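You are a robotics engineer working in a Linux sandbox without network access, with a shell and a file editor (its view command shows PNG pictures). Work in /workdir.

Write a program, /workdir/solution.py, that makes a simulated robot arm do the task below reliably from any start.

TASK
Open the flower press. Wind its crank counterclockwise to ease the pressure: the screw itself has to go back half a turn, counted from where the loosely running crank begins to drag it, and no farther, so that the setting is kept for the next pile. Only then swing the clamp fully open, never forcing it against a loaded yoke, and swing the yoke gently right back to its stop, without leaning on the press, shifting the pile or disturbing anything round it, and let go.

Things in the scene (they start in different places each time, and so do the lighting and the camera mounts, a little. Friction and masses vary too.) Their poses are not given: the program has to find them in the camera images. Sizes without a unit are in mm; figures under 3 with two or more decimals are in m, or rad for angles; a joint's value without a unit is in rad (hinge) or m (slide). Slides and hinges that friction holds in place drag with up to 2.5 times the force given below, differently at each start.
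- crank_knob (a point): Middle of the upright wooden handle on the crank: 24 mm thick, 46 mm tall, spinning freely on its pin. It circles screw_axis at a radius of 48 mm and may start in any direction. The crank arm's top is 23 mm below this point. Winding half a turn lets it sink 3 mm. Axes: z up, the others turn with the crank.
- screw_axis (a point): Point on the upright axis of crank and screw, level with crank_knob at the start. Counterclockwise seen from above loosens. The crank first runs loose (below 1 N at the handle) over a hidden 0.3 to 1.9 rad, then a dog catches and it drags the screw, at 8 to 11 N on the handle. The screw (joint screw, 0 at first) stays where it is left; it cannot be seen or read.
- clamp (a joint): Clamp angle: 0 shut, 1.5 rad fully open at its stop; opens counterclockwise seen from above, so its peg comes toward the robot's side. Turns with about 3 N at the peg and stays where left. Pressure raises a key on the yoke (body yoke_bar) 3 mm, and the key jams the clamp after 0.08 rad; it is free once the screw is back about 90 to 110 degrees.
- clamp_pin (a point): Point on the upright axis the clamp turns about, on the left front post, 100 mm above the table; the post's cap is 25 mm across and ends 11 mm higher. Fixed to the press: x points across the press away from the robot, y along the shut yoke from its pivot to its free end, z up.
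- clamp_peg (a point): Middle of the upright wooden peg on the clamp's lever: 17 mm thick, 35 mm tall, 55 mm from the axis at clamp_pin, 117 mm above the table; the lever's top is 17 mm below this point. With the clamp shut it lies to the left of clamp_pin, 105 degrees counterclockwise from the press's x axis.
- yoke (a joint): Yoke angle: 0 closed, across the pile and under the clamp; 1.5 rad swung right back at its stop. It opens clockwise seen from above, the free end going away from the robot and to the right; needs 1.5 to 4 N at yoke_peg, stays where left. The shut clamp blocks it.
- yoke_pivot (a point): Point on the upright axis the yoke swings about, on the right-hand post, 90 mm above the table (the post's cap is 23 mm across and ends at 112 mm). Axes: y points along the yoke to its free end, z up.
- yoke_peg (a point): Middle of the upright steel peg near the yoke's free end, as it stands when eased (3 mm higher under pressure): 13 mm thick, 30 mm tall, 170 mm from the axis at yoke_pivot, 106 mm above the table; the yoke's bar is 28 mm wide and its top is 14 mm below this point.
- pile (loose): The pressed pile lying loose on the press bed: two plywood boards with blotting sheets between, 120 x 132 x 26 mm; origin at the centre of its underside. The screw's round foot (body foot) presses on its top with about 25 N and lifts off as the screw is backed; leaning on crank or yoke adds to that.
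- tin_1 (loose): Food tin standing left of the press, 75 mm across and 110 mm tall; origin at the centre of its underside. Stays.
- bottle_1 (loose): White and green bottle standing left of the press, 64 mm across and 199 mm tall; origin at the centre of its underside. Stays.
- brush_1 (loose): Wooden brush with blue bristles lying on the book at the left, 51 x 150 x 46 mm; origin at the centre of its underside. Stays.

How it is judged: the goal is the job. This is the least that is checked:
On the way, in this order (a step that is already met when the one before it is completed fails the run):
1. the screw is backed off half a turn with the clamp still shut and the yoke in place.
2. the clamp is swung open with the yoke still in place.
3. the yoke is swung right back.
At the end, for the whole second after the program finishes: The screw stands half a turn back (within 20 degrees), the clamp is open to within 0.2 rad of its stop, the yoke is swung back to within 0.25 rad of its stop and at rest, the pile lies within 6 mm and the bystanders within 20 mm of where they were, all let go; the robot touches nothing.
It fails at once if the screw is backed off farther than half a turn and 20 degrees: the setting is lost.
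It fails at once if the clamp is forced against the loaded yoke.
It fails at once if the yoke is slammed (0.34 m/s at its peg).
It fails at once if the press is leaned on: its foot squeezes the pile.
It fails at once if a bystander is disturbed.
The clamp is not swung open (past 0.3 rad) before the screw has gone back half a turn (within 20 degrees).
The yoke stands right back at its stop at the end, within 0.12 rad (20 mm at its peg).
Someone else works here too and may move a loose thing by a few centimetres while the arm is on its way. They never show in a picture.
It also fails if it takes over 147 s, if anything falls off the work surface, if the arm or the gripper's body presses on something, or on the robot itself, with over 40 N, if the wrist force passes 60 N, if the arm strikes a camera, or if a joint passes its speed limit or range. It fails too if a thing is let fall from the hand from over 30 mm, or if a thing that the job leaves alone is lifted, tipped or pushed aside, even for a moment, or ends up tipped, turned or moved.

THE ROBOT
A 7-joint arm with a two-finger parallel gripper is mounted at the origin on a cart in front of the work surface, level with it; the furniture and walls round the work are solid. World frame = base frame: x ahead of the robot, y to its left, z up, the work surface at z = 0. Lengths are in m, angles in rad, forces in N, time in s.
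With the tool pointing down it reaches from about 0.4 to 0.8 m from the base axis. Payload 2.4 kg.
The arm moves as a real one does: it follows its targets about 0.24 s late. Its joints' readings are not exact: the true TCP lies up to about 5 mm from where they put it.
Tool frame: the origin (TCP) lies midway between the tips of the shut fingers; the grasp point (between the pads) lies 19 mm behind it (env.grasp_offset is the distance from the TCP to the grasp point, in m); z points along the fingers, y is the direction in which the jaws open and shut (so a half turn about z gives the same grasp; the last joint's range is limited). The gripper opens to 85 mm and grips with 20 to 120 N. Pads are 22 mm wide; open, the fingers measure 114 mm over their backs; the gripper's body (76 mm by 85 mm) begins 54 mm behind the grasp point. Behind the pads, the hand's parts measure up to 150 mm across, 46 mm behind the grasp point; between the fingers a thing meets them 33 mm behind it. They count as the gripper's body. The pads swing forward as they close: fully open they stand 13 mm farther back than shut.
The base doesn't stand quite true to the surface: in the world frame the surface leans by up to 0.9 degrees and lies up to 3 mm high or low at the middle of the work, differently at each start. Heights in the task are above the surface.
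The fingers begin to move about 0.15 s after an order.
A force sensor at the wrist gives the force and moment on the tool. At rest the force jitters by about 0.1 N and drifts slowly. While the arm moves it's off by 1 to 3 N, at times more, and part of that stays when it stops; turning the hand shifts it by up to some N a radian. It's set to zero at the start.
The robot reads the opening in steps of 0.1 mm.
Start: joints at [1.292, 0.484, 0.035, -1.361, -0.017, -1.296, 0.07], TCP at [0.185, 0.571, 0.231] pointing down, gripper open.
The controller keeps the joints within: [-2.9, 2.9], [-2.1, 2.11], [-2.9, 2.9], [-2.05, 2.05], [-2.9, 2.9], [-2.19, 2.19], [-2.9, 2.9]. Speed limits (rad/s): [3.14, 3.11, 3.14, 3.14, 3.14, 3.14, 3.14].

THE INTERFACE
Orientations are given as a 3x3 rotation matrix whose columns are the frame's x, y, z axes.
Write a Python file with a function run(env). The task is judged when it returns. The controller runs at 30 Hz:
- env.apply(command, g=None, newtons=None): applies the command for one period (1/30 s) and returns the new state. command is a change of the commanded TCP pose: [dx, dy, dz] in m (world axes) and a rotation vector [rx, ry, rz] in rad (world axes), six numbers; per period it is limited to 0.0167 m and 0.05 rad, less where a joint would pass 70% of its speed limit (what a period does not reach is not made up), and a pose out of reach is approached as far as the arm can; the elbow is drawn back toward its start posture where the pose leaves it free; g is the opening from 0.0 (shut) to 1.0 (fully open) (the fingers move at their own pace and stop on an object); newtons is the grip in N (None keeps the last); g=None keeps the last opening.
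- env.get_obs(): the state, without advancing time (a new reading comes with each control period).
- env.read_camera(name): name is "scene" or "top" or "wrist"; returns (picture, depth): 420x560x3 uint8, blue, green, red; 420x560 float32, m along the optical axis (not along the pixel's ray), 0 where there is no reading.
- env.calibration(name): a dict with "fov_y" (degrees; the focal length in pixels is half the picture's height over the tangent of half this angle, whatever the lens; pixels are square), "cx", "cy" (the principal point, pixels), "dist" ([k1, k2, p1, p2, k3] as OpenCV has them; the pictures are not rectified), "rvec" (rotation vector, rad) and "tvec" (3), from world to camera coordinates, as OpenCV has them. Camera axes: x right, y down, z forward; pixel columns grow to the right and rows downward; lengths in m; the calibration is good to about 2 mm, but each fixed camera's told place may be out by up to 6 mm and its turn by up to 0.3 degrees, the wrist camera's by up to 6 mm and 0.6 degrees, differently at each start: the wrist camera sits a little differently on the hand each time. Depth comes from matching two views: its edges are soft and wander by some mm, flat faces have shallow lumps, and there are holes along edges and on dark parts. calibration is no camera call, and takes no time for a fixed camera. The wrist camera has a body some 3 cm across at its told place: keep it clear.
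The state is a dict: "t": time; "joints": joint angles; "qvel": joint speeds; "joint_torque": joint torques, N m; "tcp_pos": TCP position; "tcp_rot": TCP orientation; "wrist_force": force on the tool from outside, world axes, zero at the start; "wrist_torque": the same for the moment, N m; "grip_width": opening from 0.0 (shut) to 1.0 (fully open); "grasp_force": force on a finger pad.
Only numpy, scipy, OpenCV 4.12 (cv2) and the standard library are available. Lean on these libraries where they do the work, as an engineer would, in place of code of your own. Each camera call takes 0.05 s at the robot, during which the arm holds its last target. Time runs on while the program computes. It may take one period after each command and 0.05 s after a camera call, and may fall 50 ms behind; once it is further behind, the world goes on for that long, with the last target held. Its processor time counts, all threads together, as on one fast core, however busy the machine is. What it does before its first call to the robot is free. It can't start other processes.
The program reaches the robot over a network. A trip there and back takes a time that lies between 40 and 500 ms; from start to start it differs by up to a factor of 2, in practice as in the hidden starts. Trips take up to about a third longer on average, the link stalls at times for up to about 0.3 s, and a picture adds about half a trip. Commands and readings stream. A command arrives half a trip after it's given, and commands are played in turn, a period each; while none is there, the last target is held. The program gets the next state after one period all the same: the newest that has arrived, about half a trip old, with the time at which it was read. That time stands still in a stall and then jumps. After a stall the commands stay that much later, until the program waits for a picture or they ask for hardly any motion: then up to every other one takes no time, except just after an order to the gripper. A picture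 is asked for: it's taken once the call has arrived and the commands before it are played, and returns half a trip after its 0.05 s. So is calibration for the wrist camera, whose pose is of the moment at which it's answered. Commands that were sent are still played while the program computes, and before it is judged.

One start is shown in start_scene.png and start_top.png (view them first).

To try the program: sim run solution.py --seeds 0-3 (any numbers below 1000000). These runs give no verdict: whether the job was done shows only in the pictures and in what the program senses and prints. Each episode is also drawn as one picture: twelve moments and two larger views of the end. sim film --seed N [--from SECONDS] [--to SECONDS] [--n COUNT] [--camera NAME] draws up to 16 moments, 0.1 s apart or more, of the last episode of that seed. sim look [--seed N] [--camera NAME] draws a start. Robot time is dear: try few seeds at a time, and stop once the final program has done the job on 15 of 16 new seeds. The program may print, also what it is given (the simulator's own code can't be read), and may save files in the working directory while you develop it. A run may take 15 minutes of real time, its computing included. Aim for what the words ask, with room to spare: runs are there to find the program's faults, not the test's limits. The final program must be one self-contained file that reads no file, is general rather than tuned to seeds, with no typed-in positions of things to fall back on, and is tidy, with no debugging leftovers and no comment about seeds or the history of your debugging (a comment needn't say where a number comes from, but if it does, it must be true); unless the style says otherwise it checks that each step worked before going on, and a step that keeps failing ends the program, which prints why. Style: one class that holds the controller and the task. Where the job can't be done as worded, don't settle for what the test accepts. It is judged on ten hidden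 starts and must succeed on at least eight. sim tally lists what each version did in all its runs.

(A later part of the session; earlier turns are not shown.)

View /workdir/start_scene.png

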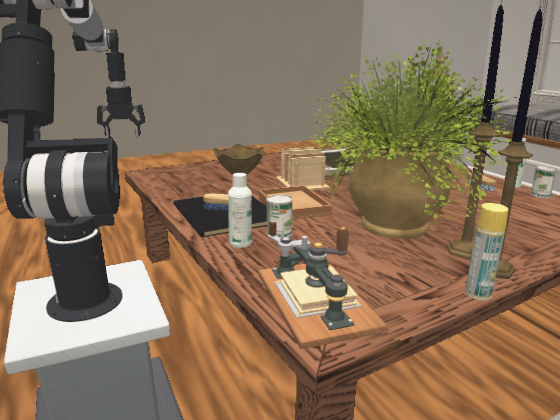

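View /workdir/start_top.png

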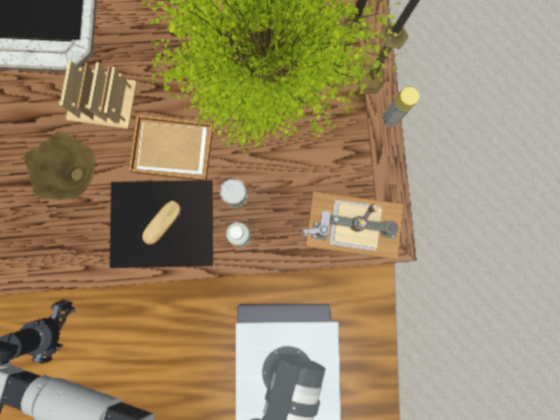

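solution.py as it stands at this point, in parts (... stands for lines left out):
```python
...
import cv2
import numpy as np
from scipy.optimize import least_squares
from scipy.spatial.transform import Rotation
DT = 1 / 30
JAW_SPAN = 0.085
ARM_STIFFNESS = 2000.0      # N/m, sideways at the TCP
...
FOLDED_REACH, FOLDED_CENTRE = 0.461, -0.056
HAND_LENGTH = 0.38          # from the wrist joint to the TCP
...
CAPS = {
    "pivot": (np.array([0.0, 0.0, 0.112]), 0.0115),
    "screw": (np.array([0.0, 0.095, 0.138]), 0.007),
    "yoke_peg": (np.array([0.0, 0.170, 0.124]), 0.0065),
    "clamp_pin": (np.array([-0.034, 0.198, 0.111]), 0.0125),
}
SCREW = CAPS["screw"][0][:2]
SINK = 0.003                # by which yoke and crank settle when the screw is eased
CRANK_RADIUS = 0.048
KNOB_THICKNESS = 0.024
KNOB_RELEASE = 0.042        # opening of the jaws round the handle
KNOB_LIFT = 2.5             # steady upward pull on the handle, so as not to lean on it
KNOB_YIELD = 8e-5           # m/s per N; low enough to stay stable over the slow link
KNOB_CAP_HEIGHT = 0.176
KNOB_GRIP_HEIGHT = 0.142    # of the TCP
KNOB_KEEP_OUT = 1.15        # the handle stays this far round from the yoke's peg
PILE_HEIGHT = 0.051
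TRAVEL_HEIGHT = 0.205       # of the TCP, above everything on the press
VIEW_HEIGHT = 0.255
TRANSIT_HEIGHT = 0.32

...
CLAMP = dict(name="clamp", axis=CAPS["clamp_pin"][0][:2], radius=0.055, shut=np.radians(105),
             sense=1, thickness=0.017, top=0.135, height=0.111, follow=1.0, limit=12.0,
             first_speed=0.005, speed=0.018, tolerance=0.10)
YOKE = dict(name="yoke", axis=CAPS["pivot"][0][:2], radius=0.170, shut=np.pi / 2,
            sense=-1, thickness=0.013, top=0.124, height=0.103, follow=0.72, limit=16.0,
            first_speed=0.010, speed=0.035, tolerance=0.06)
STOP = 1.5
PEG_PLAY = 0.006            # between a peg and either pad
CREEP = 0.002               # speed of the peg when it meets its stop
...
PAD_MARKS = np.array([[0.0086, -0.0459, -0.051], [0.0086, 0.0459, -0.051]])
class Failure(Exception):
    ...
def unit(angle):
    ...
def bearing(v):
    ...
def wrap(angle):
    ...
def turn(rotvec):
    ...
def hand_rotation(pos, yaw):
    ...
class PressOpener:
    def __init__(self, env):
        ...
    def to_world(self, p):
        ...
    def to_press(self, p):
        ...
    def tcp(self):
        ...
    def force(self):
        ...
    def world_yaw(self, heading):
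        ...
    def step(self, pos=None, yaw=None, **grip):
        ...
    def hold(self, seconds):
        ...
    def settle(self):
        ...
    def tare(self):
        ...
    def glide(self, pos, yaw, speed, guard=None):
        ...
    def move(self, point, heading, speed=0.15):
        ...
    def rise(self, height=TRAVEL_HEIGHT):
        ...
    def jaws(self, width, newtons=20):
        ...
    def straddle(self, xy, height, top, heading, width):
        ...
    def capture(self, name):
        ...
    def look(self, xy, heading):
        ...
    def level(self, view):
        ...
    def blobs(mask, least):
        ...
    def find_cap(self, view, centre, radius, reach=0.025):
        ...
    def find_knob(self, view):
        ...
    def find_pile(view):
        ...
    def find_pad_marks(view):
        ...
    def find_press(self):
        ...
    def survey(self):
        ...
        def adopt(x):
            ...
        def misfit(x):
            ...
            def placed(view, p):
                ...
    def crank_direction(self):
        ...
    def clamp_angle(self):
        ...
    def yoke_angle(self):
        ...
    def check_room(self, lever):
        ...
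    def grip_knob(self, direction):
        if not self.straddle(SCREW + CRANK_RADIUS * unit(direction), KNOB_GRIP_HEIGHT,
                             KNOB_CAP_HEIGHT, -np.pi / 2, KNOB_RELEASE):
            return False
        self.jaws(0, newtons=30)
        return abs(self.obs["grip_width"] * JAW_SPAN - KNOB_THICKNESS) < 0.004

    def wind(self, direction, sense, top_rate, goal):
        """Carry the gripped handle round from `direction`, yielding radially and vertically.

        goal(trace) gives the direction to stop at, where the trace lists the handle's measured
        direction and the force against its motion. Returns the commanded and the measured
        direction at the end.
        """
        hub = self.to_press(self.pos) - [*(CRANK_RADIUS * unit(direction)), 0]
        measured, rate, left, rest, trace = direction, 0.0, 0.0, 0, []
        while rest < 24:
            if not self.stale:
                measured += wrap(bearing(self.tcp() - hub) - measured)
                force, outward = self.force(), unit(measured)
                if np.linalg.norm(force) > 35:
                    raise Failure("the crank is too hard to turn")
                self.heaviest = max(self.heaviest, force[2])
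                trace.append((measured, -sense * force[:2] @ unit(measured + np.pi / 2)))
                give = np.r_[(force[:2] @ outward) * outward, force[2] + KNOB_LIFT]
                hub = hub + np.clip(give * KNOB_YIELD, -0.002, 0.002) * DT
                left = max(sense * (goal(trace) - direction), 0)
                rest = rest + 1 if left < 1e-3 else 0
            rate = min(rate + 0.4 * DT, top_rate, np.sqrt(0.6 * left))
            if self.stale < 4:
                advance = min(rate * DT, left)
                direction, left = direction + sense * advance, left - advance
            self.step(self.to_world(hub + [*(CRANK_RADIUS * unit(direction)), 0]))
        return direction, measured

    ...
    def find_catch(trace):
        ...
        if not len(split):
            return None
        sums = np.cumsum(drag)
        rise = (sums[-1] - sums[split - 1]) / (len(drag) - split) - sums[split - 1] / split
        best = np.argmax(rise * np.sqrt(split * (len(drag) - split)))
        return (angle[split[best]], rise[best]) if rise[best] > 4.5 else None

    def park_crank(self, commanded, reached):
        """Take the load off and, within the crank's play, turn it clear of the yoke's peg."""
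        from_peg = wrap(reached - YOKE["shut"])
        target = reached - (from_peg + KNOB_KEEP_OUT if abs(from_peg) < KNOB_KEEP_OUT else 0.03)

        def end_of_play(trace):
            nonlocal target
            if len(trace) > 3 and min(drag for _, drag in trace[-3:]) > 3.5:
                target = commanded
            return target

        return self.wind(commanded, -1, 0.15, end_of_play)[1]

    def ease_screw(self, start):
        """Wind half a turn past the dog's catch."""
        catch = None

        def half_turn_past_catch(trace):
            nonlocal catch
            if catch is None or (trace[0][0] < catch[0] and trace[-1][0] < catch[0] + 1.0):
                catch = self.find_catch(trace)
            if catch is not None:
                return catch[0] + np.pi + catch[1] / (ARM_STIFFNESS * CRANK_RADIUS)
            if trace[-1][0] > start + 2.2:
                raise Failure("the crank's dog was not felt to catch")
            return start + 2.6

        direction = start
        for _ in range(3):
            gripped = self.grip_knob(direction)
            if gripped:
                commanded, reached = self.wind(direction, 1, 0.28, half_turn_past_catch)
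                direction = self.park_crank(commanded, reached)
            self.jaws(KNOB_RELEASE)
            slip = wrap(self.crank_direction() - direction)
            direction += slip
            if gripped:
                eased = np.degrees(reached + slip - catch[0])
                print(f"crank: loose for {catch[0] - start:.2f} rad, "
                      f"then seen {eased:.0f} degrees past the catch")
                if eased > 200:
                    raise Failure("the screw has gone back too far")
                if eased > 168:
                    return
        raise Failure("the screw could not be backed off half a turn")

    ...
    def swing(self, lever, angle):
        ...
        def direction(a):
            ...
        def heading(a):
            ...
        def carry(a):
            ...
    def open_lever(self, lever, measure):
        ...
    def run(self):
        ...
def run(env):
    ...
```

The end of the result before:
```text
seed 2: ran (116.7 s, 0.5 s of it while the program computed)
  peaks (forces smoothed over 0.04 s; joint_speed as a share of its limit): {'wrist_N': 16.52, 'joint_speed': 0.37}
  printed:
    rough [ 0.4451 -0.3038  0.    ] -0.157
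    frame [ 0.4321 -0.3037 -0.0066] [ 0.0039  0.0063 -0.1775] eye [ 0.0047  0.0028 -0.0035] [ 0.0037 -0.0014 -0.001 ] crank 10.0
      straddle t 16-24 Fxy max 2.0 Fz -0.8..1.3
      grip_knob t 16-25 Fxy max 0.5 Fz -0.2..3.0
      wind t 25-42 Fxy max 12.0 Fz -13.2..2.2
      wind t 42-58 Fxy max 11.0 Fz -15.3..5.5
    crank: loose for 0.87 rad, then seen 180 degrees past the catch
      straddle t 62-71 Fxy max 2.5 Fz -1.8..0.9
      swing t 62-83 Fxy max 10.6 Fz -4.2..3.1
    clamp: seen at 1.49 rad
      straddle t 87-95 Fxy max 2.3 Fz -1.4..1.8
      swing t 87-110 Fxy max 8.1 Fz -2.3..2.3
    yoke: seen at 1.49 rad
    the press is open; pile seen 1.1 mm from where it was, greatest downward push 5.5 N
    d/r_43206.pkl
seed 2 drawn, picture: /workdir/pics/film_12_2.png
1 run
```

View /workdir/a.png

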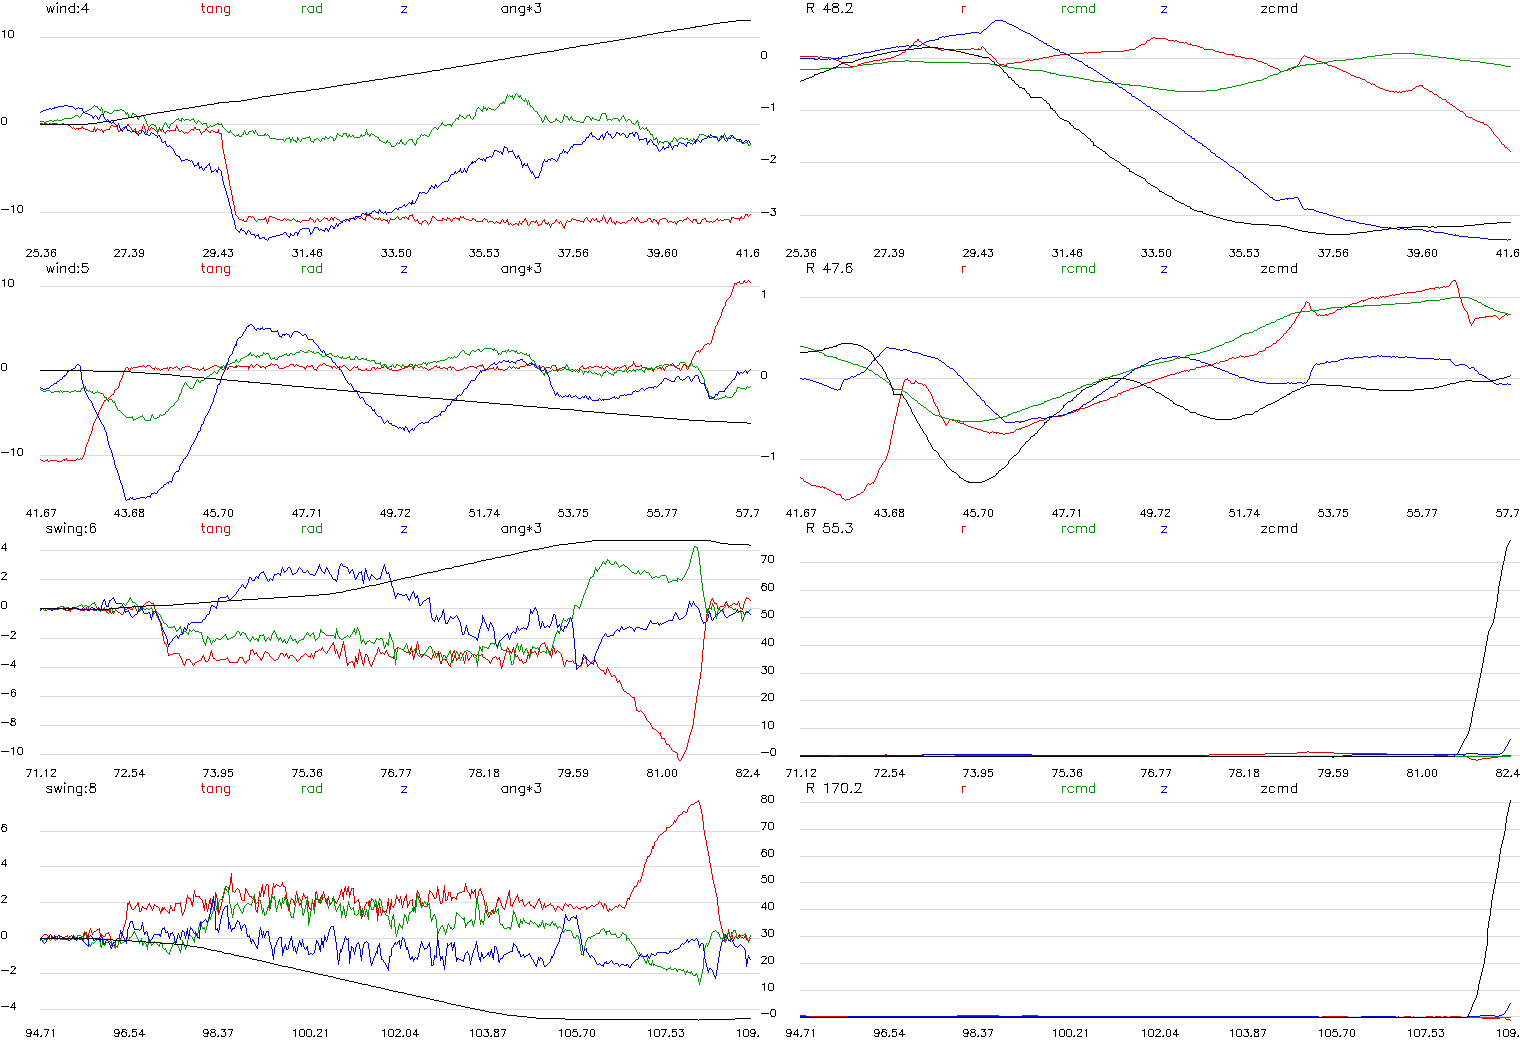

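```bash
cd /workdir; python3 - <<'E'
s=open('solution.py').read()
def rep(a,b):
    global s
    assert s.count(a)==1,a
    s=s.replace(a,b)
def between(a,b,new):
    global s
    i=s.index(a);j=s.index(b,i);s=s[:i]+new+s[j:]
between('    def park_crank','    def ease_screw','''    def park_crank(self, commanded, reached):
        """Take the load off and, within the crank's play, turn it clear of the yoke's peg."""
        from_peg = wrap(reached - YOKE["shut"])
        back = 0.03
        if -KNOB_KEEP_OUT < from_peg < CRANK_PLAY / 2:
            back = np.clip(from_peg + KNOB_KEEP_OUT, back, CRANK_PLAY)
        return self.wind(commanded, -1, lambda trace: reached - back)[1]

''')
rep("def wind(self, direction, sense, top_rate, goal)","def wind(self, direction, sense, goal)")
rep("top_rate, np.sqrt","CRANK_RATE, np.sqrt")
rep("self.wind(direction, 1, 0.28, half","self.wind(direction, 1, half")
rep("CRANK_RADIUS = 0.048\n","CRANK_RADIUS = 0.048\nCRANK_RATE = 0.28\nCRANK_PLAY = 1.75           # the crank can be turned back this far without meeting its dog\n")
rep("KNOB_CAP_HEIGHT = 0.176\n","KNOB_SPRING = 3e-5          # m per N; damps the yielding\nKNOB_CAP_HEIGHT = 0.176\n")
rep('''        while rest < 24:
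''','''        give = np.zeros(3)
        while rest < 24:
''')
rep('''            self.step(self.to_world(hub + [*(CRANK_RADIUS * unit(direction)), 0]))
''','''            handle = hub + give * KNOB_SPRING + [*(CRANK_RADIUS * unit(direction)), 0]
            self.step(self.to_world(handle))
''')
open('solution.py','w').write(s)
E
cat > dev_park.py <<'E'
exec(open('dev.py').read())
# force the worst case the parking can leave: handle 0.9 rad from the yoke's peg
def park(s,commanded,reached):
    return s.wind(commanded,-1,lambda t:reached-min(1.75,(reached-np.pi/2-0.9)%(2*np.pi)))[1]
Dev.park_crank=park
E
sim run dev_park.py --seeds 2; python3 pl.py $(ls -t d/r_*|head -1); cat solution.py
```

View /workdir/a.png

```text
seed 2: ran (109.02 s, 0.5 s of it while the program computed)
  peaks (forces smoothed over 0.04 s; joint_speed as a share of its limit): {'wrist_N': 18.96, 'joint_speed': 0.37}
  printed:
    rough [ 0.4451 -0.3038  0.    ] -0.157
    frame [ 0.4321 -0.3037 -0.0066] [ 0.0039  0.0063 -0.1775] eye [ 0.0047  0.0028 -0.0035] [ 0.0037 -0.0014 -0.001 ] crank 10.0
      straddle t 16-24 Fxy max 2.0 Fz -0.8..1.3
      grip_knob t 16-25 Fxy max 0.5 Fz -0.2..3.0
      wind t 25-42 Fxy max 11.8 Fz -10.6..2.1
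      wind t 42-50 Fxy max 11.0 Fz -19.0..5.3
    crank: loose for 0.87 rad, then seen 178 degrees past the catch
      straddle t 53-63 Fxy max 2.2 Fz -2.5..1.0
      swing t 53-74 Fxy max 10.3 Fz -3.7..3.2
    clamp: seen at 1.50 rad
      straddle t 79-87 Fxy max 2.1 Fz -1.1..2.2
      swing t 79-102 Fxy max 7.8 Fz -2.0..2.3
    yoke: seen at 1.49 rad
    the press is open; pile seen 0.8 mm from where it was, greatest downward push 5.3 N
    d/r_43206.pkl
seed 2 drawn, picture: /workdir/pics/film_13_2.png
1 run
"""Open the flower press: ease the screw half a turn, open the clamp, swing the yoke back.

The press is found roughly in the top camera and exactly in three wrist views, which also
calibrate the wrist camera. The crank's handle is pinched and wound with the hand yielding
radially and vertically; the dog's catch is read from the step in the tangential force.
Clamp and yoke are pushed by their pegs, which stand loosely between the jaws, so that the
hand cannot bear down on them. Each step is checked in a wrist picture.

Press frame: origin on the table under the yoke's pivot, y along the shut yoke, z up.
Directions and hand headings are angles about z in that frame. Units: m, rad, N, s.
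"""
import cv2
import numpy as np
from scipy.optimize import least_squares
from scipy.spatial.transform import Rotation

DT = 1 / 30
JAW_SPAN = 0.085
ARM_STIFFNESS = 2000.0      # N/m, sideways at the TCP

# With the hand upright, the elbow nears its limit when the TCP comes closer than
# FOLDED_REACH to a point on the base axis at FOLDED_CENTRE.
FOLDED_REACH, FOLDED_CENTRE = 0.461, -0.056
HAND_LENGTH = 0.38          # from the wrist joint to the TCP

# Flat round caps of the press under pressure: centre of the top face, radius.
CAPS = {
    "pivot": (np.array([0.0, 0.0, 0.112]), 0.0115),
    "screw": (np.array([0.0, 0.095, 0.138]), 0.007),
    "yoke_peg": (np.array([0.0, 0.170, 0.124]), 0.0065),
    "clamp_pin": (np.array([-0.034, 0.198, 0.111]), 0.0125),
}
SCREW = CAPS["screw"][0][:2]
SINK = 0.003                # by which yoke and crank settle when the screw is eased
CRANK_RADIUS = 0.048
CRANK_RATE = 0.28
CRANK_PLAY = 1.75           # the crank can be turned back this far without meeting its dog
KNOB_THICKNESS = 0.024
KNOB_RELEASE = 0.042        # opening of the jaws round the handle
KNOB_LIFT = 2.5             # steady upward pull on the handle, so as not to lean on it
KNOB_YIELD = 8e-5           # m/s per N; low enough to stay stable over the slow link
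KNOB_SPRING = 3e-5          # m per N; damps the yielding
KNOB_CAP_HEIGHT = 0.176
KNOB_GRIP_HEIGHT = 0.142    # of the TCP
KNOB_KEEP_OUT = 1.15        # the handle stays this far round from the yoke's peg
PILE_HEIGHT = 0.051
TRAVEL_HEIGHT = 0.205       # of the TCP, above everything on the press
VIEW_HEIGHT = 0.255
TRANSIT_HEIGHT = 0.32

# Levers. shut: direction of the peg at angle 0; sense: of opening; thickness, top: of the peg;
# height: of the TCP; follow: share of the swing by which the hand turns; limit: force that
# ends the swing; first_speed: until the lever is felt to be free; tolerance: at the stop.
CLAMP = dict(name="clamp", axis=CAPS["clamp_pin"][0][:2], radius=0.055, shut=np.radians(105),
             sense=1, thickness=0.017, top=0.135, height=0.111, follow=1.0, limit=12.0,
             first_speed=0.005, speed=0.018, tolerance=0.10)
YOKE = dict(name="yoke", axis=CAPS["pivot"][0][:2], radius=0.170, shut=np.pi / 2,
            sense=-1, thickness=0.013, top=0.124, height=0.103, follow=0.72, limit=16.0,
            first_speed=0.010, speed=0.035, tolerance=0.06)
STOP = 1.5
PEG_PLAY = 0.006            # between a peg and either pad
CREEP = 0.002               # speed of the peg when it meets its stop

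# Bright rear ends of the two open pads, in the tool frame.
PAD_MARKS = np.array([[0.0086, -0.0459, -0.051], [0.0086, 0.0459, -0.051]])


class Failure(Exception):
    """A step did not work; the text says why."""


def unit(angle):
    return np.array([np.cos(angle), np.sin(angle)])


def bearing(v):
    return np.arctan2(v[1], v[0])


def wrap(angle):
    return (angle + np.pi) % (2 * np.pi) - np.pi


def turn(rotvec):
    return Rotation.from_rotvec(rotvec).as_matrix()


def hand_rotation(pos, yaw):
    """Fingers down, tool x along yaw; close to the base the wrist leans out to stay in reach."""
    nearest = np.sqrt(max(FOLDED_REACH ** 2 - (pos[2] - FOLDED_CENTRE) ** 2, 0))
    lean = max(nearest - np.linalg.norm(pos[:2]), 0) / HAND_LENGTH
    return (turn(lean * np.r_[unit(bearing(pos) + np.pi / 2), 0])
            @ turn([0, 0, yaw]) @ np.diag([1, -1, -1]))


class PressOpener:
    def __init__(self, env):
        self.env = env
        self.rays = {}
        self.obs = env.get_obs()
        self.stale = 0                                  # periods without a new reading
        self.pos = self.obs["tcp_pos"].copy()           # commanded TCP, world
        self.yaw = bearing(self.obs["tcp_rot"][:, 0])   # commanded heading, world
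        self.rot = hand_rotation(self.pos, self.yaw)    # commanded orientation
        self.force_zero = np.zeros(3)
        self.origin, self.axes = np.zeros(3), np.eye(3)         # the press frame
        self.eye_turn, self.eye_shift = np.eye(3), np.zeros(3)  # wrist camera correction
        self.view = None                                # the latest wrist view
        self.heaviest = 0.0                             # greatest downward push on the press

    # ---------------------------------------------------------------- frames

    def to_world(self, p):
        return self.origin + np.asarray(p) @ self.axes.T

    def to_press(self, p):
        return (p - self.origin) @ self.axes

    def tcp(self):
        return self.to_press(self.obs["tcp_pos"])

    def force(self):
        return (self.obs["wrist_force"] - self.force_zero) @ self.axes

    def world_yaw(self, heading):
        return heading + bearing(self.axes[:, 0])

    # ---------------------------------------------------------------- motion

    def step(self, pos=None, yaw=None, **grip):
        """Command a world pose (by default the last one) for one period."""
        pos = self.pos if pos is None else pos
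        yaw = self.yaw if yaw is None else yaw
        rot = hand_rotation(pos, yaw)
        spin = Rotation.from_matrix(rot @ self.rot.T).as_rotvec()
        obs = self.env.apply(np.r_[pos - self.pos, spin], **grip)
        self.stale = 0 if obs["t"] > self.obs["t"] else self.stale + 1
        self.obs, self.pos, self.yaw, self.rot = obs, pos, yaw, rot

    def hold(self, seconds):
        for _ in range(round(seconds / DT)):
            self.step()

    def settle(self):
        """Wait until the readings show the arm at rest."""
        self.hold(0.5)
        recent = []
        for _ in range(120):
            self.step()
            if not self.stale:
                recent.append(np.r_[self.obs["tcp_pos"], 0.05 * self.obs["tcp_rot"][:, 0]])
            if len(recent) >= 8 and np.ptp(recent[-8:], axis=0).max() < 2e-4:
                return

    def tare(self):
        readings = []
        for _ in range(6):
            self.step()
            readings.append(self.obs["wrist_force"])
        self.force_zero = np.mean(readings, axis=0)

    def glide(self, pos, yaw, speed, guard=None):
        """Move smoothly along a line; False if the force passed the guard on the way."""
        pos0, yaw0 = self.pos, self.yaw
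        seconds = max(np.linalg.norm(pos - pos0) / speed, abs(yaw - yaw0) / 0.8, 0.4)
        for s in np.linspace(0, 1, round(seconds / DT) + 1)[1:]:
            s = s * s * (3 - 2 * s)
            self.step(pos0 + s * (pos - pos0), yaw0 + s * (yaw - yaw0))
            if guard and np.linalg.norm(self.force()) > guard:
                return False
        return True

    def move(self, point, heading, speed=0.15):
        """Go through free space to a pose in the press frame and make sure of arriving."""
        pos, yaw = self.to_world(point), self.world_yaw(heading)
        for _ in range(3):
            self.glide(pos, yaw, speed)
            self.settle()
            off = self.obs["tcp_pos"] - pos
            twist = Rotation.from_matrix(self.obs["tcp_rot"] @ self.rot.T).as_rotvec()
            if np.linalg.norm(off) < 0.0012 and np.linalg.norm(twist) < 0.02:
                return
            self.pos, self.yaw, self.rot = pos + off, yaw + twist[2], self.obs["tcp_rot"]
        raise Failure("the arm does not reach its target")

    def rise(self, height=TRAVEL_HEIGHT):
        x, y, z = self.to_press(self.pos)
        if z < height:
            self.glide(self.to_world([x, y, height]), self.yaw, 0.08)

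    def jaws(self, width, newtons=20):
        """Order an opening and wait for the fingers to stop."""
        self.step(g=width / JAW_SPAN, newtons=newtons)
        self.hold(0.9)
        for _ in range(12):
            before = self.obs["grip_width"]
            self.hold(0.2)
            if not self.stale and abs(self.obs["grip_width"] - before) < 0.003:
                return

    def straddle(self, xy, height, top, heading, width):
        """Lower the jaws round an upright peg whose top is at `top`; False if they hit."""
        self.step(g=width / JAW_SPAN, newtons=20)
        self.glide(self.to_world([*xy, TRAVEL_HEIGHT]), self.world_yaw(heading), 0.15)
        self.move([*xy, top + 0.008], heading, 0.08)
        self.tare()
        if self.glide(self.to_world([*xy, height]), self.yaw, 0.018, guard=7.0):
            self.settle()
            if np.linalg.norm(self.force()) < 7.0:
                self.tare()
                return True
        print("the fingers met something on the way down")
        self.rise()
        return False

    # ---------------------------------------------------------------- seeing

    def capture(self, name):
        """Picture, world point of each pixel (NaN without depth) and the camera's place."""
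        picture, depth = self.env.read_camera(name)
        cal = self.env.calibration(name)
        if name not in self.rays:
            rows, cols = depth.shape
            f = rows / 2 / np.tan(np.radians(cal["fov_y"]) / 2)
            matrix = np.array([[f, 0, cal["cx"]], [0, f, cal["cy"]], [0, 0, 1]])
            pixels = np.dstack(np.meshgrid(np.arange(cols), np.arange(rows))).astype(np.float32)
            xy = cv2.undistortPoints(pixels.reshape(-1, 1, 2), matrix, np.asarray(cal["dist"]))
            self.rays[name] = np.dstack([xy.reshape(rows, cols, 2), np.ones_like(depth)])
        rot = turn(np.ravel(cal["rvec"]))
        eye = -np.ravel(cal["tvec"]) @ rot
        points = self.rays[name] * np.where(depth > 0, depth, np.nan)[..., None] @ rot + eye
        return picture, points, eye

    def look(self, xy, heading):
        """A wrist view centred on xy; points are in the tool frame and in the press frame."""
        self.step(g=1.0)
        self.rise()
        hand = xy - 0.010 * unit(heading) + 0.018 * unit(heading - np.pi / 2)
        self.move([*hand, VIEW_HEIGHT], heading, 0.2)
        picture, points, _ = self.capture("wrist")
        view = dict(picture=picture, pos=self.obs["tcp_pos"], rot=self.obs["tcp_rot"])
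        view["tool"] = (points - view["pos"]) @ view["rot"]
        self.level(view)
        self.view = view
        return view

    def level(self, view):
        """Add press-frame points to a view, with heights taken from the table it shows."""
        points = self.to_press(view["pos"] + (view["tool"] @ self.eye_turn.T + self.eye_shift)
                               @ view["rot"].T)
        sample = points[::5, ::5].reshape(-1, 3)
        off_bed = (np.abs(sample[:, :2] - SCREW) > [0.105, 0.160]).any(axis=1)
        design = np.c_[sample[:, :2], np.ones(len(sample))]
        plane = np.zeros(3)
        for band in (0.025, 0.008, 0.003, 0.002):
            table = off_bed & (np.abs(sample[:, 2] - design @ plane) < band)
            if table.sum() < 100:
                raise Failure("the table is not seen round the press")
            plane = np.linalg.lstsq(design[table], sample[table, 2], rcond=None)[0]
        points[..., 2] -= points[..., :2] @ plane[:2] + plane[2]
        view["press"] = points
        table = view["tool"][::5, ::5].reshape(-1, 3)[table]
        view["table"] = table[::len(table) // 60]

    @staticmethod
    def blobs(mask, least):
        count, labels, stats, _ = cv2.connectedComponentsWithStats(mask.astype(np.uint8))
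        return [labels == i for i in range(1, count) if stats[i, cv2.CC_STAT_AREA] >= least]

    def find_cap(self, view, centre, radius, reach=0.025):
        """Pixels of the whole round top face nearest to a point, or None."""
        points = view["press"]
        mask = ((np.abs(points[..., 2] - centre[2]) < 0.0025)
                & (np.linalg.norm(points[..., :2] - centre[:2], axis=2) < reach + radius))
        mask = cv2.morphologyEx(mask.astype(np.uint8), cv2.MORPH_OPEN, np.ones((2, 2), np.uint8))
        found = []
        for blob in self.blobs(mask, 40):
            xy = points[blob][:, :2]
            xy = xy[np.isfinite(xy[:, 0])]
            semi_axes = 2 * np.sqrt(np.linalg.eigvalsh(np.cov(xy.T)))
            if np.abs(semi_axes - radius).max() < 0.002:
                found.append((np.linalg.norm(xy.mean(axis=0) - centre[:2]), blob))
        return min(found, key=lambda f: f[0])[1] if found else None

    def find_knob(self, view):
        """Direction of the crank, from the brass cap on its handle, or None."""
        points = view["press"]
        hue, saturation, value = cv2.split(cv2.cvtColor(view["picture"], cv2.COLOR_BGR2HSV))
        brass = (hue > 14) & (hue < 36) & (saturation > 100) & (value > 100)
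        high = np.abs(points[..., 2] - KNOB_CAP_HEIGHT) < 0.012
        for blob in sorted(self.blobs(brass & high, 25), key=np.sum, reverse=True):
            arm = points[blob][:, :2].mean(axis=0) - SCREW
            if abs(np.linalg.norm(arm) - CRANK_RADIUS) < 0.005:
                return bearing(arm)
        return None

    @staticmethod
    def find_pile(view):
        """Centre of the pile's top board; NaN if too little of it is seen."""
        points = view["press"]
        board = ((np.abs(points[..., 2] - PILE_HEIGHT) < 0.003)
                 & (np.abs(points[..., :2] - SCREW) < 0.085).all(axis=2))
        board = cv2.erode(board.astype(np.uint8), np.ones((3, 3), np.uint8)) > 0
        if board.sum() < 2000:
            return np.full(2, np.nan)
        return np.array(cv2.minAreaRect(points[board][:, :2].astype(np.float32))[0])
< truncated lines 327-330 >
...ends in the tool frame."""
        brightness = view["picture"].min(axis=2)
        pairs = []
        for mark in PAD_MARKS:
            near = (np.abs(view["tool"] - mark) < 0.011).all(axis=2)
            if near.sum() > 200:
                bright = near & (brightness > 0.85 * np.percentile(brightness[near], 99.5))
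                pairs.append((np.median(view["tool"][bright], axis=0), mark))
        return pairs

    def find_press(self):
        """Rough press frame: match the press's height profile in the top camera's depth."""
        cell, half = 0.005, 36
        points = self.capture("top")[1].reshape(-1, 3)
        points = points[np.isfinite(points[:, 2])]
        bins = [np.arange(0.1, 1.0, cell), np.arange(-0.8, 0.8, cell)]
        count = np.histogram2d(*points[:, :2].T, bins)[0]
        total = np.histogram2d(*points[:, :2].T, bins, weights=points[:, 2].clip(0, 0.12))[0]
        heights = cv2.blur(total, (2, 2), anchor=(0, 0)) / (
            cv2.blur(count, (2, 2), anchor=(0, 0)) + 1e-6)
        grid = np.dstack(np.meshgrid(*[np.arange(-half, half + 1) * cell] * 2, indexing="ij"))
        boxes = [((0, 0), (0.088, 0.142), 0.021),           # bed, about the screw
                 ((0, 0), (0.060, 0.066), 0.050),           # pile
                 ((0, 0), (0.015, 0.115), 0.097),           # yoke
                 ((0, 0), (0.018, 0.018), 0.120),           # crank's hub
                 ((-0.018, 0.103), (0.033, 0.011), 0.100),  # clamp
                 ((-0.041, 0.135), (0.009, 0.028), 0.100)]  # clamp's lever
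        matches = []
        for yaw in np.radians(np.arange(-60, 61, 3)):
            local = grid @ turn([0, 0, yaw])[:2, :2]
            template = np.zeros(grid.shape[:2], np.float32)
            for centre, size, height in boxes:
                template[(np.abs(local - centre) < size).all(axis=2)] = height
            score = cv2.matchTemplate(heights.astype(np.float32), template, cv2.TM_CCOEFF_NORMED)
            _, best, _, (col, row) = cv2.minMaxLoc(score)
            matches.append((best, yaw, bins[0][row + half + 1], bins[1][col + half + 1]))
        best, yaw, x, y = max(matches)
        if best < 0.65:
            raise Failure("the press is not found in the top picture")
        self.axes = turn([0, 0, yaw])
        self.origin = np.array([x, y, 0]) - self.axes @ [*SCREW, 0]

    def survey(self):
        """Fit press frame and wrist camera mount to three views.

        Returns the crank's direction and the pile's centre.
        """
        self.glide(np.r_[self.pos[:2], TRANSIT_HEIGHT], self.yaw, 0.15)
        above = self.to_world([*SCREW, 0])
        self.glide(np.r_[above[:2], TRANSIT_HEIGHT], self.world_yaw(np.pi / 2), 0.25)
        views, caps, seen = [], [], set()
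        for heading in (np.pi / 2, 0, -np.pi / 2):
            view = self.look(SCREW + [0, 0.01], heading)
            views.append(view)
            for name, (centre, radius) in CAPS.items():
                blob = self.find_cap(view, centre, radius)
                if blob is not None:
                    caps.append((view, np.nanmean(view["tool"][blob], axis=0), centre))
                    seen.add(name)
        pads = [pair for view in views for pair in self.find_pad_marks(view)]
        if len(seen) < 3 or len(caps) < 5 or not pads:
            raise Failure("too little of the press or the fingers is seen from the wrist")
        rough_axes, rough_origin = self.axes, self.origin

        def adopt(x):
            self.eye_turn, self.eye_shift = turn(x[0:3]), x[3:6]
            self.axes, self.origin = turn(x[6:9]) @ rough_axes, rough_origin + x[9:12]

        def misfit(x):
            adopt(x)

            def placed(view, p):
                return self.to_press(view["pos"] + (p @ self.eye_turn.T + self.eye_shift)
                                     @ view["rot"].T)
            return 1000 * np.concatenate(
                [placed(view, p) - centre for view, p, centre in caps]
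                + [self.eye_turn @ p + self.eye_shift - mark for p, mark in pads]
                + [0.3 * placed(view, view["table"])[:, 2] for view in views]
                + [0.1 * x[0:3]])

        fit = least_squares(misfit, np.zeros(12), loss="soft_l1", x_scale=0.01)
        adopt(fit.x)
        errors = np.linalg.norm(fit.fun[:3 * len(caps)].reshape(-1, 3), axis=1)
        if np.median(errors) > 2.5:
            raise Failure("the wrist views do not fit the shape of the press")
        for view in views:
            self.level(view)
        directions = [d for d in map(self.find_knob, views) if d is not None]
        if not directions:
            raise Failure("the crank's handle is not seen")
        return bearing(sum(unit(d) for d in directions)), self.find_pile(views[1])

    def crank_direction(self):
        for heading in (-np.pi / 2, 0):
            direction = self.find_knob(self.look(SCREW, heading))
            if direction is not None:
                return direction
        raise Failure("the crank's handle is not seen")

    def clamp_angle(self):
        """From the clamp's lever, the only thing at its height on that side of the post."""
        points = self.look(CLAMP["axis"], -np.pi / 2)["press"].reshape(-1, 3)
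        arm = points[np.abs(points[:, 2] - 0.100) < 0.004, :2] - CLAMP["axis"]
        arm = arm[np.abs(np.linalg.norm(arm, axis=1) - 0.033) < 0.012]
        angles = wrap(bearing(arm.T) - CLAMP["shut"])
        angles = angles[(angles > -0.35) & (angles < STOP + 0.35)]
        if len(angles) < 60:
            raise Failure("the clamp's lever is not seen")
        # The locking plate trails the lever and enters this sector as the clamp opens.
        return np.median(angles[angles > np.percentile(angles, 95) - 0.6])

    def yoke_angle(self):
        """From the cap of the screw, which the yoke carries."""
        centre, radius = CAPS["screw"]
        for guess in (STOP - 0.2, 0.3):
            xy = SCREW[1] * unit(YOKE["shut"] - guess)
            view = self.look(xy, -np.pi / 2 - guess / 2)
            blob = self.find_cap(view, np.r_[xy, centre[2] - SINK], radius, reach=0.12)
            if blob is not None:
                return wrap(YOKE["shut"] - bearing(np.nanmean(view["press"][blob], axis=0)))
        raise Failure("the screw's cap is not seen on the yoke")

    def check_room(self, lever):
        """Wait until no bystander stands where the hand will pass with a lever's peg."""
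        path = lever["axis"] + lever["radius"] * unit(
            lever["shut"] + lever["sense"] * np.linspace(0, STOP, 12)).T
        for _ in range(3):
            points = self.to_press(self.capture("top")[1])
            tall = ((points[..., 2] > 0.145) & (points[..., 2] < 0.225)
                    & (np.abs(points[..., :2] - SCREW) > [0.100, 0.150]).any(axis=2))
            tall = cv2.erode(tall.astype(np.uint8), np.ones((4, 4), np.uint8)) > 0
            if not (np.linalg.norm(points[tall][:, None, :2] - path, axis=2) < 0.06).any():
                return
            self.hold(1.0)
        raise Failure(f"something tall stands in the way of the {lever['name']}")

    # ---------------------------------------------------------------- the crank

    def grip_knob(self, direction):
        if not self.straddle(SCREW + CRANK_RADIUS * unit(direction), KNOB_GRIP_HEIGHT,
                             KNOB_CAP_HEIGHT, -np.pi / 2, KNOB_RELEASE):
            return False
        self.jaws(0, newtons=30)
        return abs(self.obs["grip_width"] * JAW_SPAN - KNOB_THICKNESS) < 0.004

    def wind(self, direction, sense, goal):
        """Carry the gripped handle round from `direction`, yielding radially and vertically.

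        goal(trace) gives the direction to stop at, where the trace lists the handle's measured
        direction and the force against its motion. Returns the commanded and the measured
        direction at the end.
        """
        hub = self.to_press(self.pos) - [*(CRANK_RADIUS * unit(direction)), 0]
        measured, rate, left, rest, trace = direction, 0.0, 0.0, 0, []
        give = np.zeros(3)
        while rest < 24:
            if not self.stale:
                measured += wrap(bearing(self.tcp() - hub) - measured)
                force, outward = self.force(), unit(measured)
                if np.linalg.norm(force) > 35:
                    raise Failure("the crank is too hard to turn")
                self.heaviest = max(self.heaviest, force[2])
                trace.append((measured, -sense * force[:2] @ unit(measured + np.pi / 2)))
                give = np.r_[(force[:2] @ outward) * outward, force[2] + KNOB_LIFT]
                hub = hub + np.clip(give * KNOB_YIELD, -0.002, 0.002) * DT
                left = max(sense * (goal(trace) - direction), 0)
                rest = rest + 1 if left < 1e-3 else 0
            rate = min(rate + 0.4 * DT, CRANK_RATE, np.sqrt(0.6 * left))
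            if self.stale < 4:
                advance = min(rate * DT, left)
                direction, left = direction + sense * advance, left - advance
            handle = hub + give * KNOB_SPRING + [*(CRANK_RADIUS * unit(direction)), 0]
            self.step(self.to_world(handle))
        return direction, measured

    @staticmethod
    def find_catch(trace):
        """Direction at which the drag steps up and stays up, and the step's size; or None."""
        angle, drag = np.array(trace).T
        split = np.arange(5, len(drag) - 15)
        if not len(split):
            return None
        sums = np.cumsum(drag)
        rise = (sums[-1] - sums[split - 1]) / (len(drag) - split) - sums[split - 1] / split
        best = np.argmax(rise * np.sqrt(split * (len(drag) - split)))
        return (angle[split[best]], rise[best]) if rise[best] > 4.5 else None

    def park_crank(self, commanded, reached):
        """Take the load off and, within the crank's play, turn it clear of the yoke's peg."""
        from_peg = wrap(reached - YOKE["shut"])
        back = 0.03
        if -KNOB_KEEP_OUT < from_peg < CRANK_PLAY / 2:
            back = np.clip(from_peg + KNOB_KEEP_OUT, back, CRANK_PLAY)
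        return self.wind(commanded, -1, lambda trace: reached - back)[1]

    def ease_screw(self, start):
        """Wind half a turn past the dog's catch."""
        catch = None

        def half_turn_past_catch(trace):
            nonlocal catch
            if catch is None or (trace[0][0] < catch[0] and trace[-1][0] < catch[0] + 1.0):
                catch = self.find_catch(trace)
            if catch is not None:
                return catch[0] + np.pi + catch[1] / (ARM_STIFFNESS * CRANK_RADIUS)
            if trace[-1][0] > start + 2.2:
                raise Failure("the crank's dog was not felt to catch")
            return start + 2.6

        direction = start
        for _ in range(3):
            gripped = self.grip_knob(direction)
            if gripped:
                commanded, reached = self.wind(direction, 1, half_turn_past_catch)
                direction = self.park_crank(commanded, reached)
            self.jaws(KNOB_RELEASE)
            slip = wrap(self.crank_direction() - direction)
            direction += slip
            if gripped:
                eased = np.degrees(reached + slip - catch[0])
                print(f"crank: loose for {catch[0] - start:.2f} rad, "
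                      f"then seen {eased:.0f} degrees past the catch")
                if eased > 200:
                    raise Failure("the screw has gone back too far")
                if eased > 168:
                    return
        raise Failure("the screw could not be backed off half a turn")

    # ---------------------------------------------------------------- clamp and yoke

    def swing(self, lever, angle):
        """Push a lever by its peg from `angle` until its stop is felt."""
        radius, sense = lever["radius"], lever["sense"]
        drags = []

        def direction(a):
            return lever["shut"] + sense * a

        def heading(a):
            """The jaws face along the path, with the camera toward the lever's axis."""
            return direction(STOP / 2 + lever["follow"] * (a - STOP / 2)) - np.pi

        def carry(a):
            xy = lever["axis"] + radius * unit(direction(a))
            self.step(self.to_world([*xy, lever["height"]]), self.world_yaw(heading(a)))
            self.heaviest = max(self.heaviest, self.force()[2])
            outward = bearing(self.tcp()[:2] - lever["axis"])
            drags.append(-sense * self.force()[:2] @ unit(outward + np.pi / 2))

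        if not self.straddle(lever["axis"] + radius * unit(direction(angle)), lever["height"],
                             lever["top"], heading(angle), lever["thickness"] + 2 * PEG_PLAY):
            return
        start, speed, blocked = angle, 0.0, False
        near_stop = STOP + (PEG_PLAY - 0.003) / radius
        while angle < near_stop and not blocked:
            feeling = (angle - start) * radius < PEG_PLAY + 0.012
            speed = min(speed + 0.03 * DT, lever["first_speed"] if feeling else lever["speed"],
                        CREEP + np.sqrt(0.03 * (near_stop - angle) * radius))
            if self.stale < 4:
                angle += speed * DT / radius
            carry(angle)
            blocked = np.mean(drags[-3:]) > lever["limit"] or np.linalg.norm(self.force()) > 25
        at_stop = np.median(drags[-40:]) + 3.0
        while angle < near_stop + 0.013 / radius and not blocked:
            if self.stale < 4:
                angle += CREEP * DT / radius
            carry(angle)
            blocked = np.mean(drags[-4:]) > at_stop
        for back in np.linspace(0, 1.3 * PEG_PLAY / radius, 18):
            carry(angle - back)
        self.hold(0.3)
        self.rise()
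        if angle < 0.5:
            raise Failure(f"the {lever['name']} is jammed and is not forced")

    def open_lever(self, lever, measure):
        angle = 0.0
        for _ in range(3):
            self.swing(lever, angle)
            angle = measure()
            print(f"{lever['name']}: seen at {angle:.2f} rad")
            if angle > STOP - lever["tolerance"]:
                return
        raise Failure(f"the {lever['name']} does not open to its stop")

    # ---------------------------------------------------------------- the job

    def run(self):
        try:
            self.find_press()
            crank, pile = self.survey()
            self.ease_screw(crank)
            self.check_room(CLAMP)
            self.open_lever(CLAMP, self.clamp_angle)
            self.open_lever(YOKE, self.yoke_angle)
            shift = np.linalg.norm(self.find_pile(self.view) - pile)
            print(f"the press is open; pile seen {1000 * shift:.1f} mm from where it was, "
                  f"greatest downward push {self.heaviest:.1f} N")
        except Failure as failure:
            print(f"stopped: {failure}")
            self.jaws(0.045)
            self.rise()
        self.settle()


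def run(env):
    PressOpener(env).run()
```

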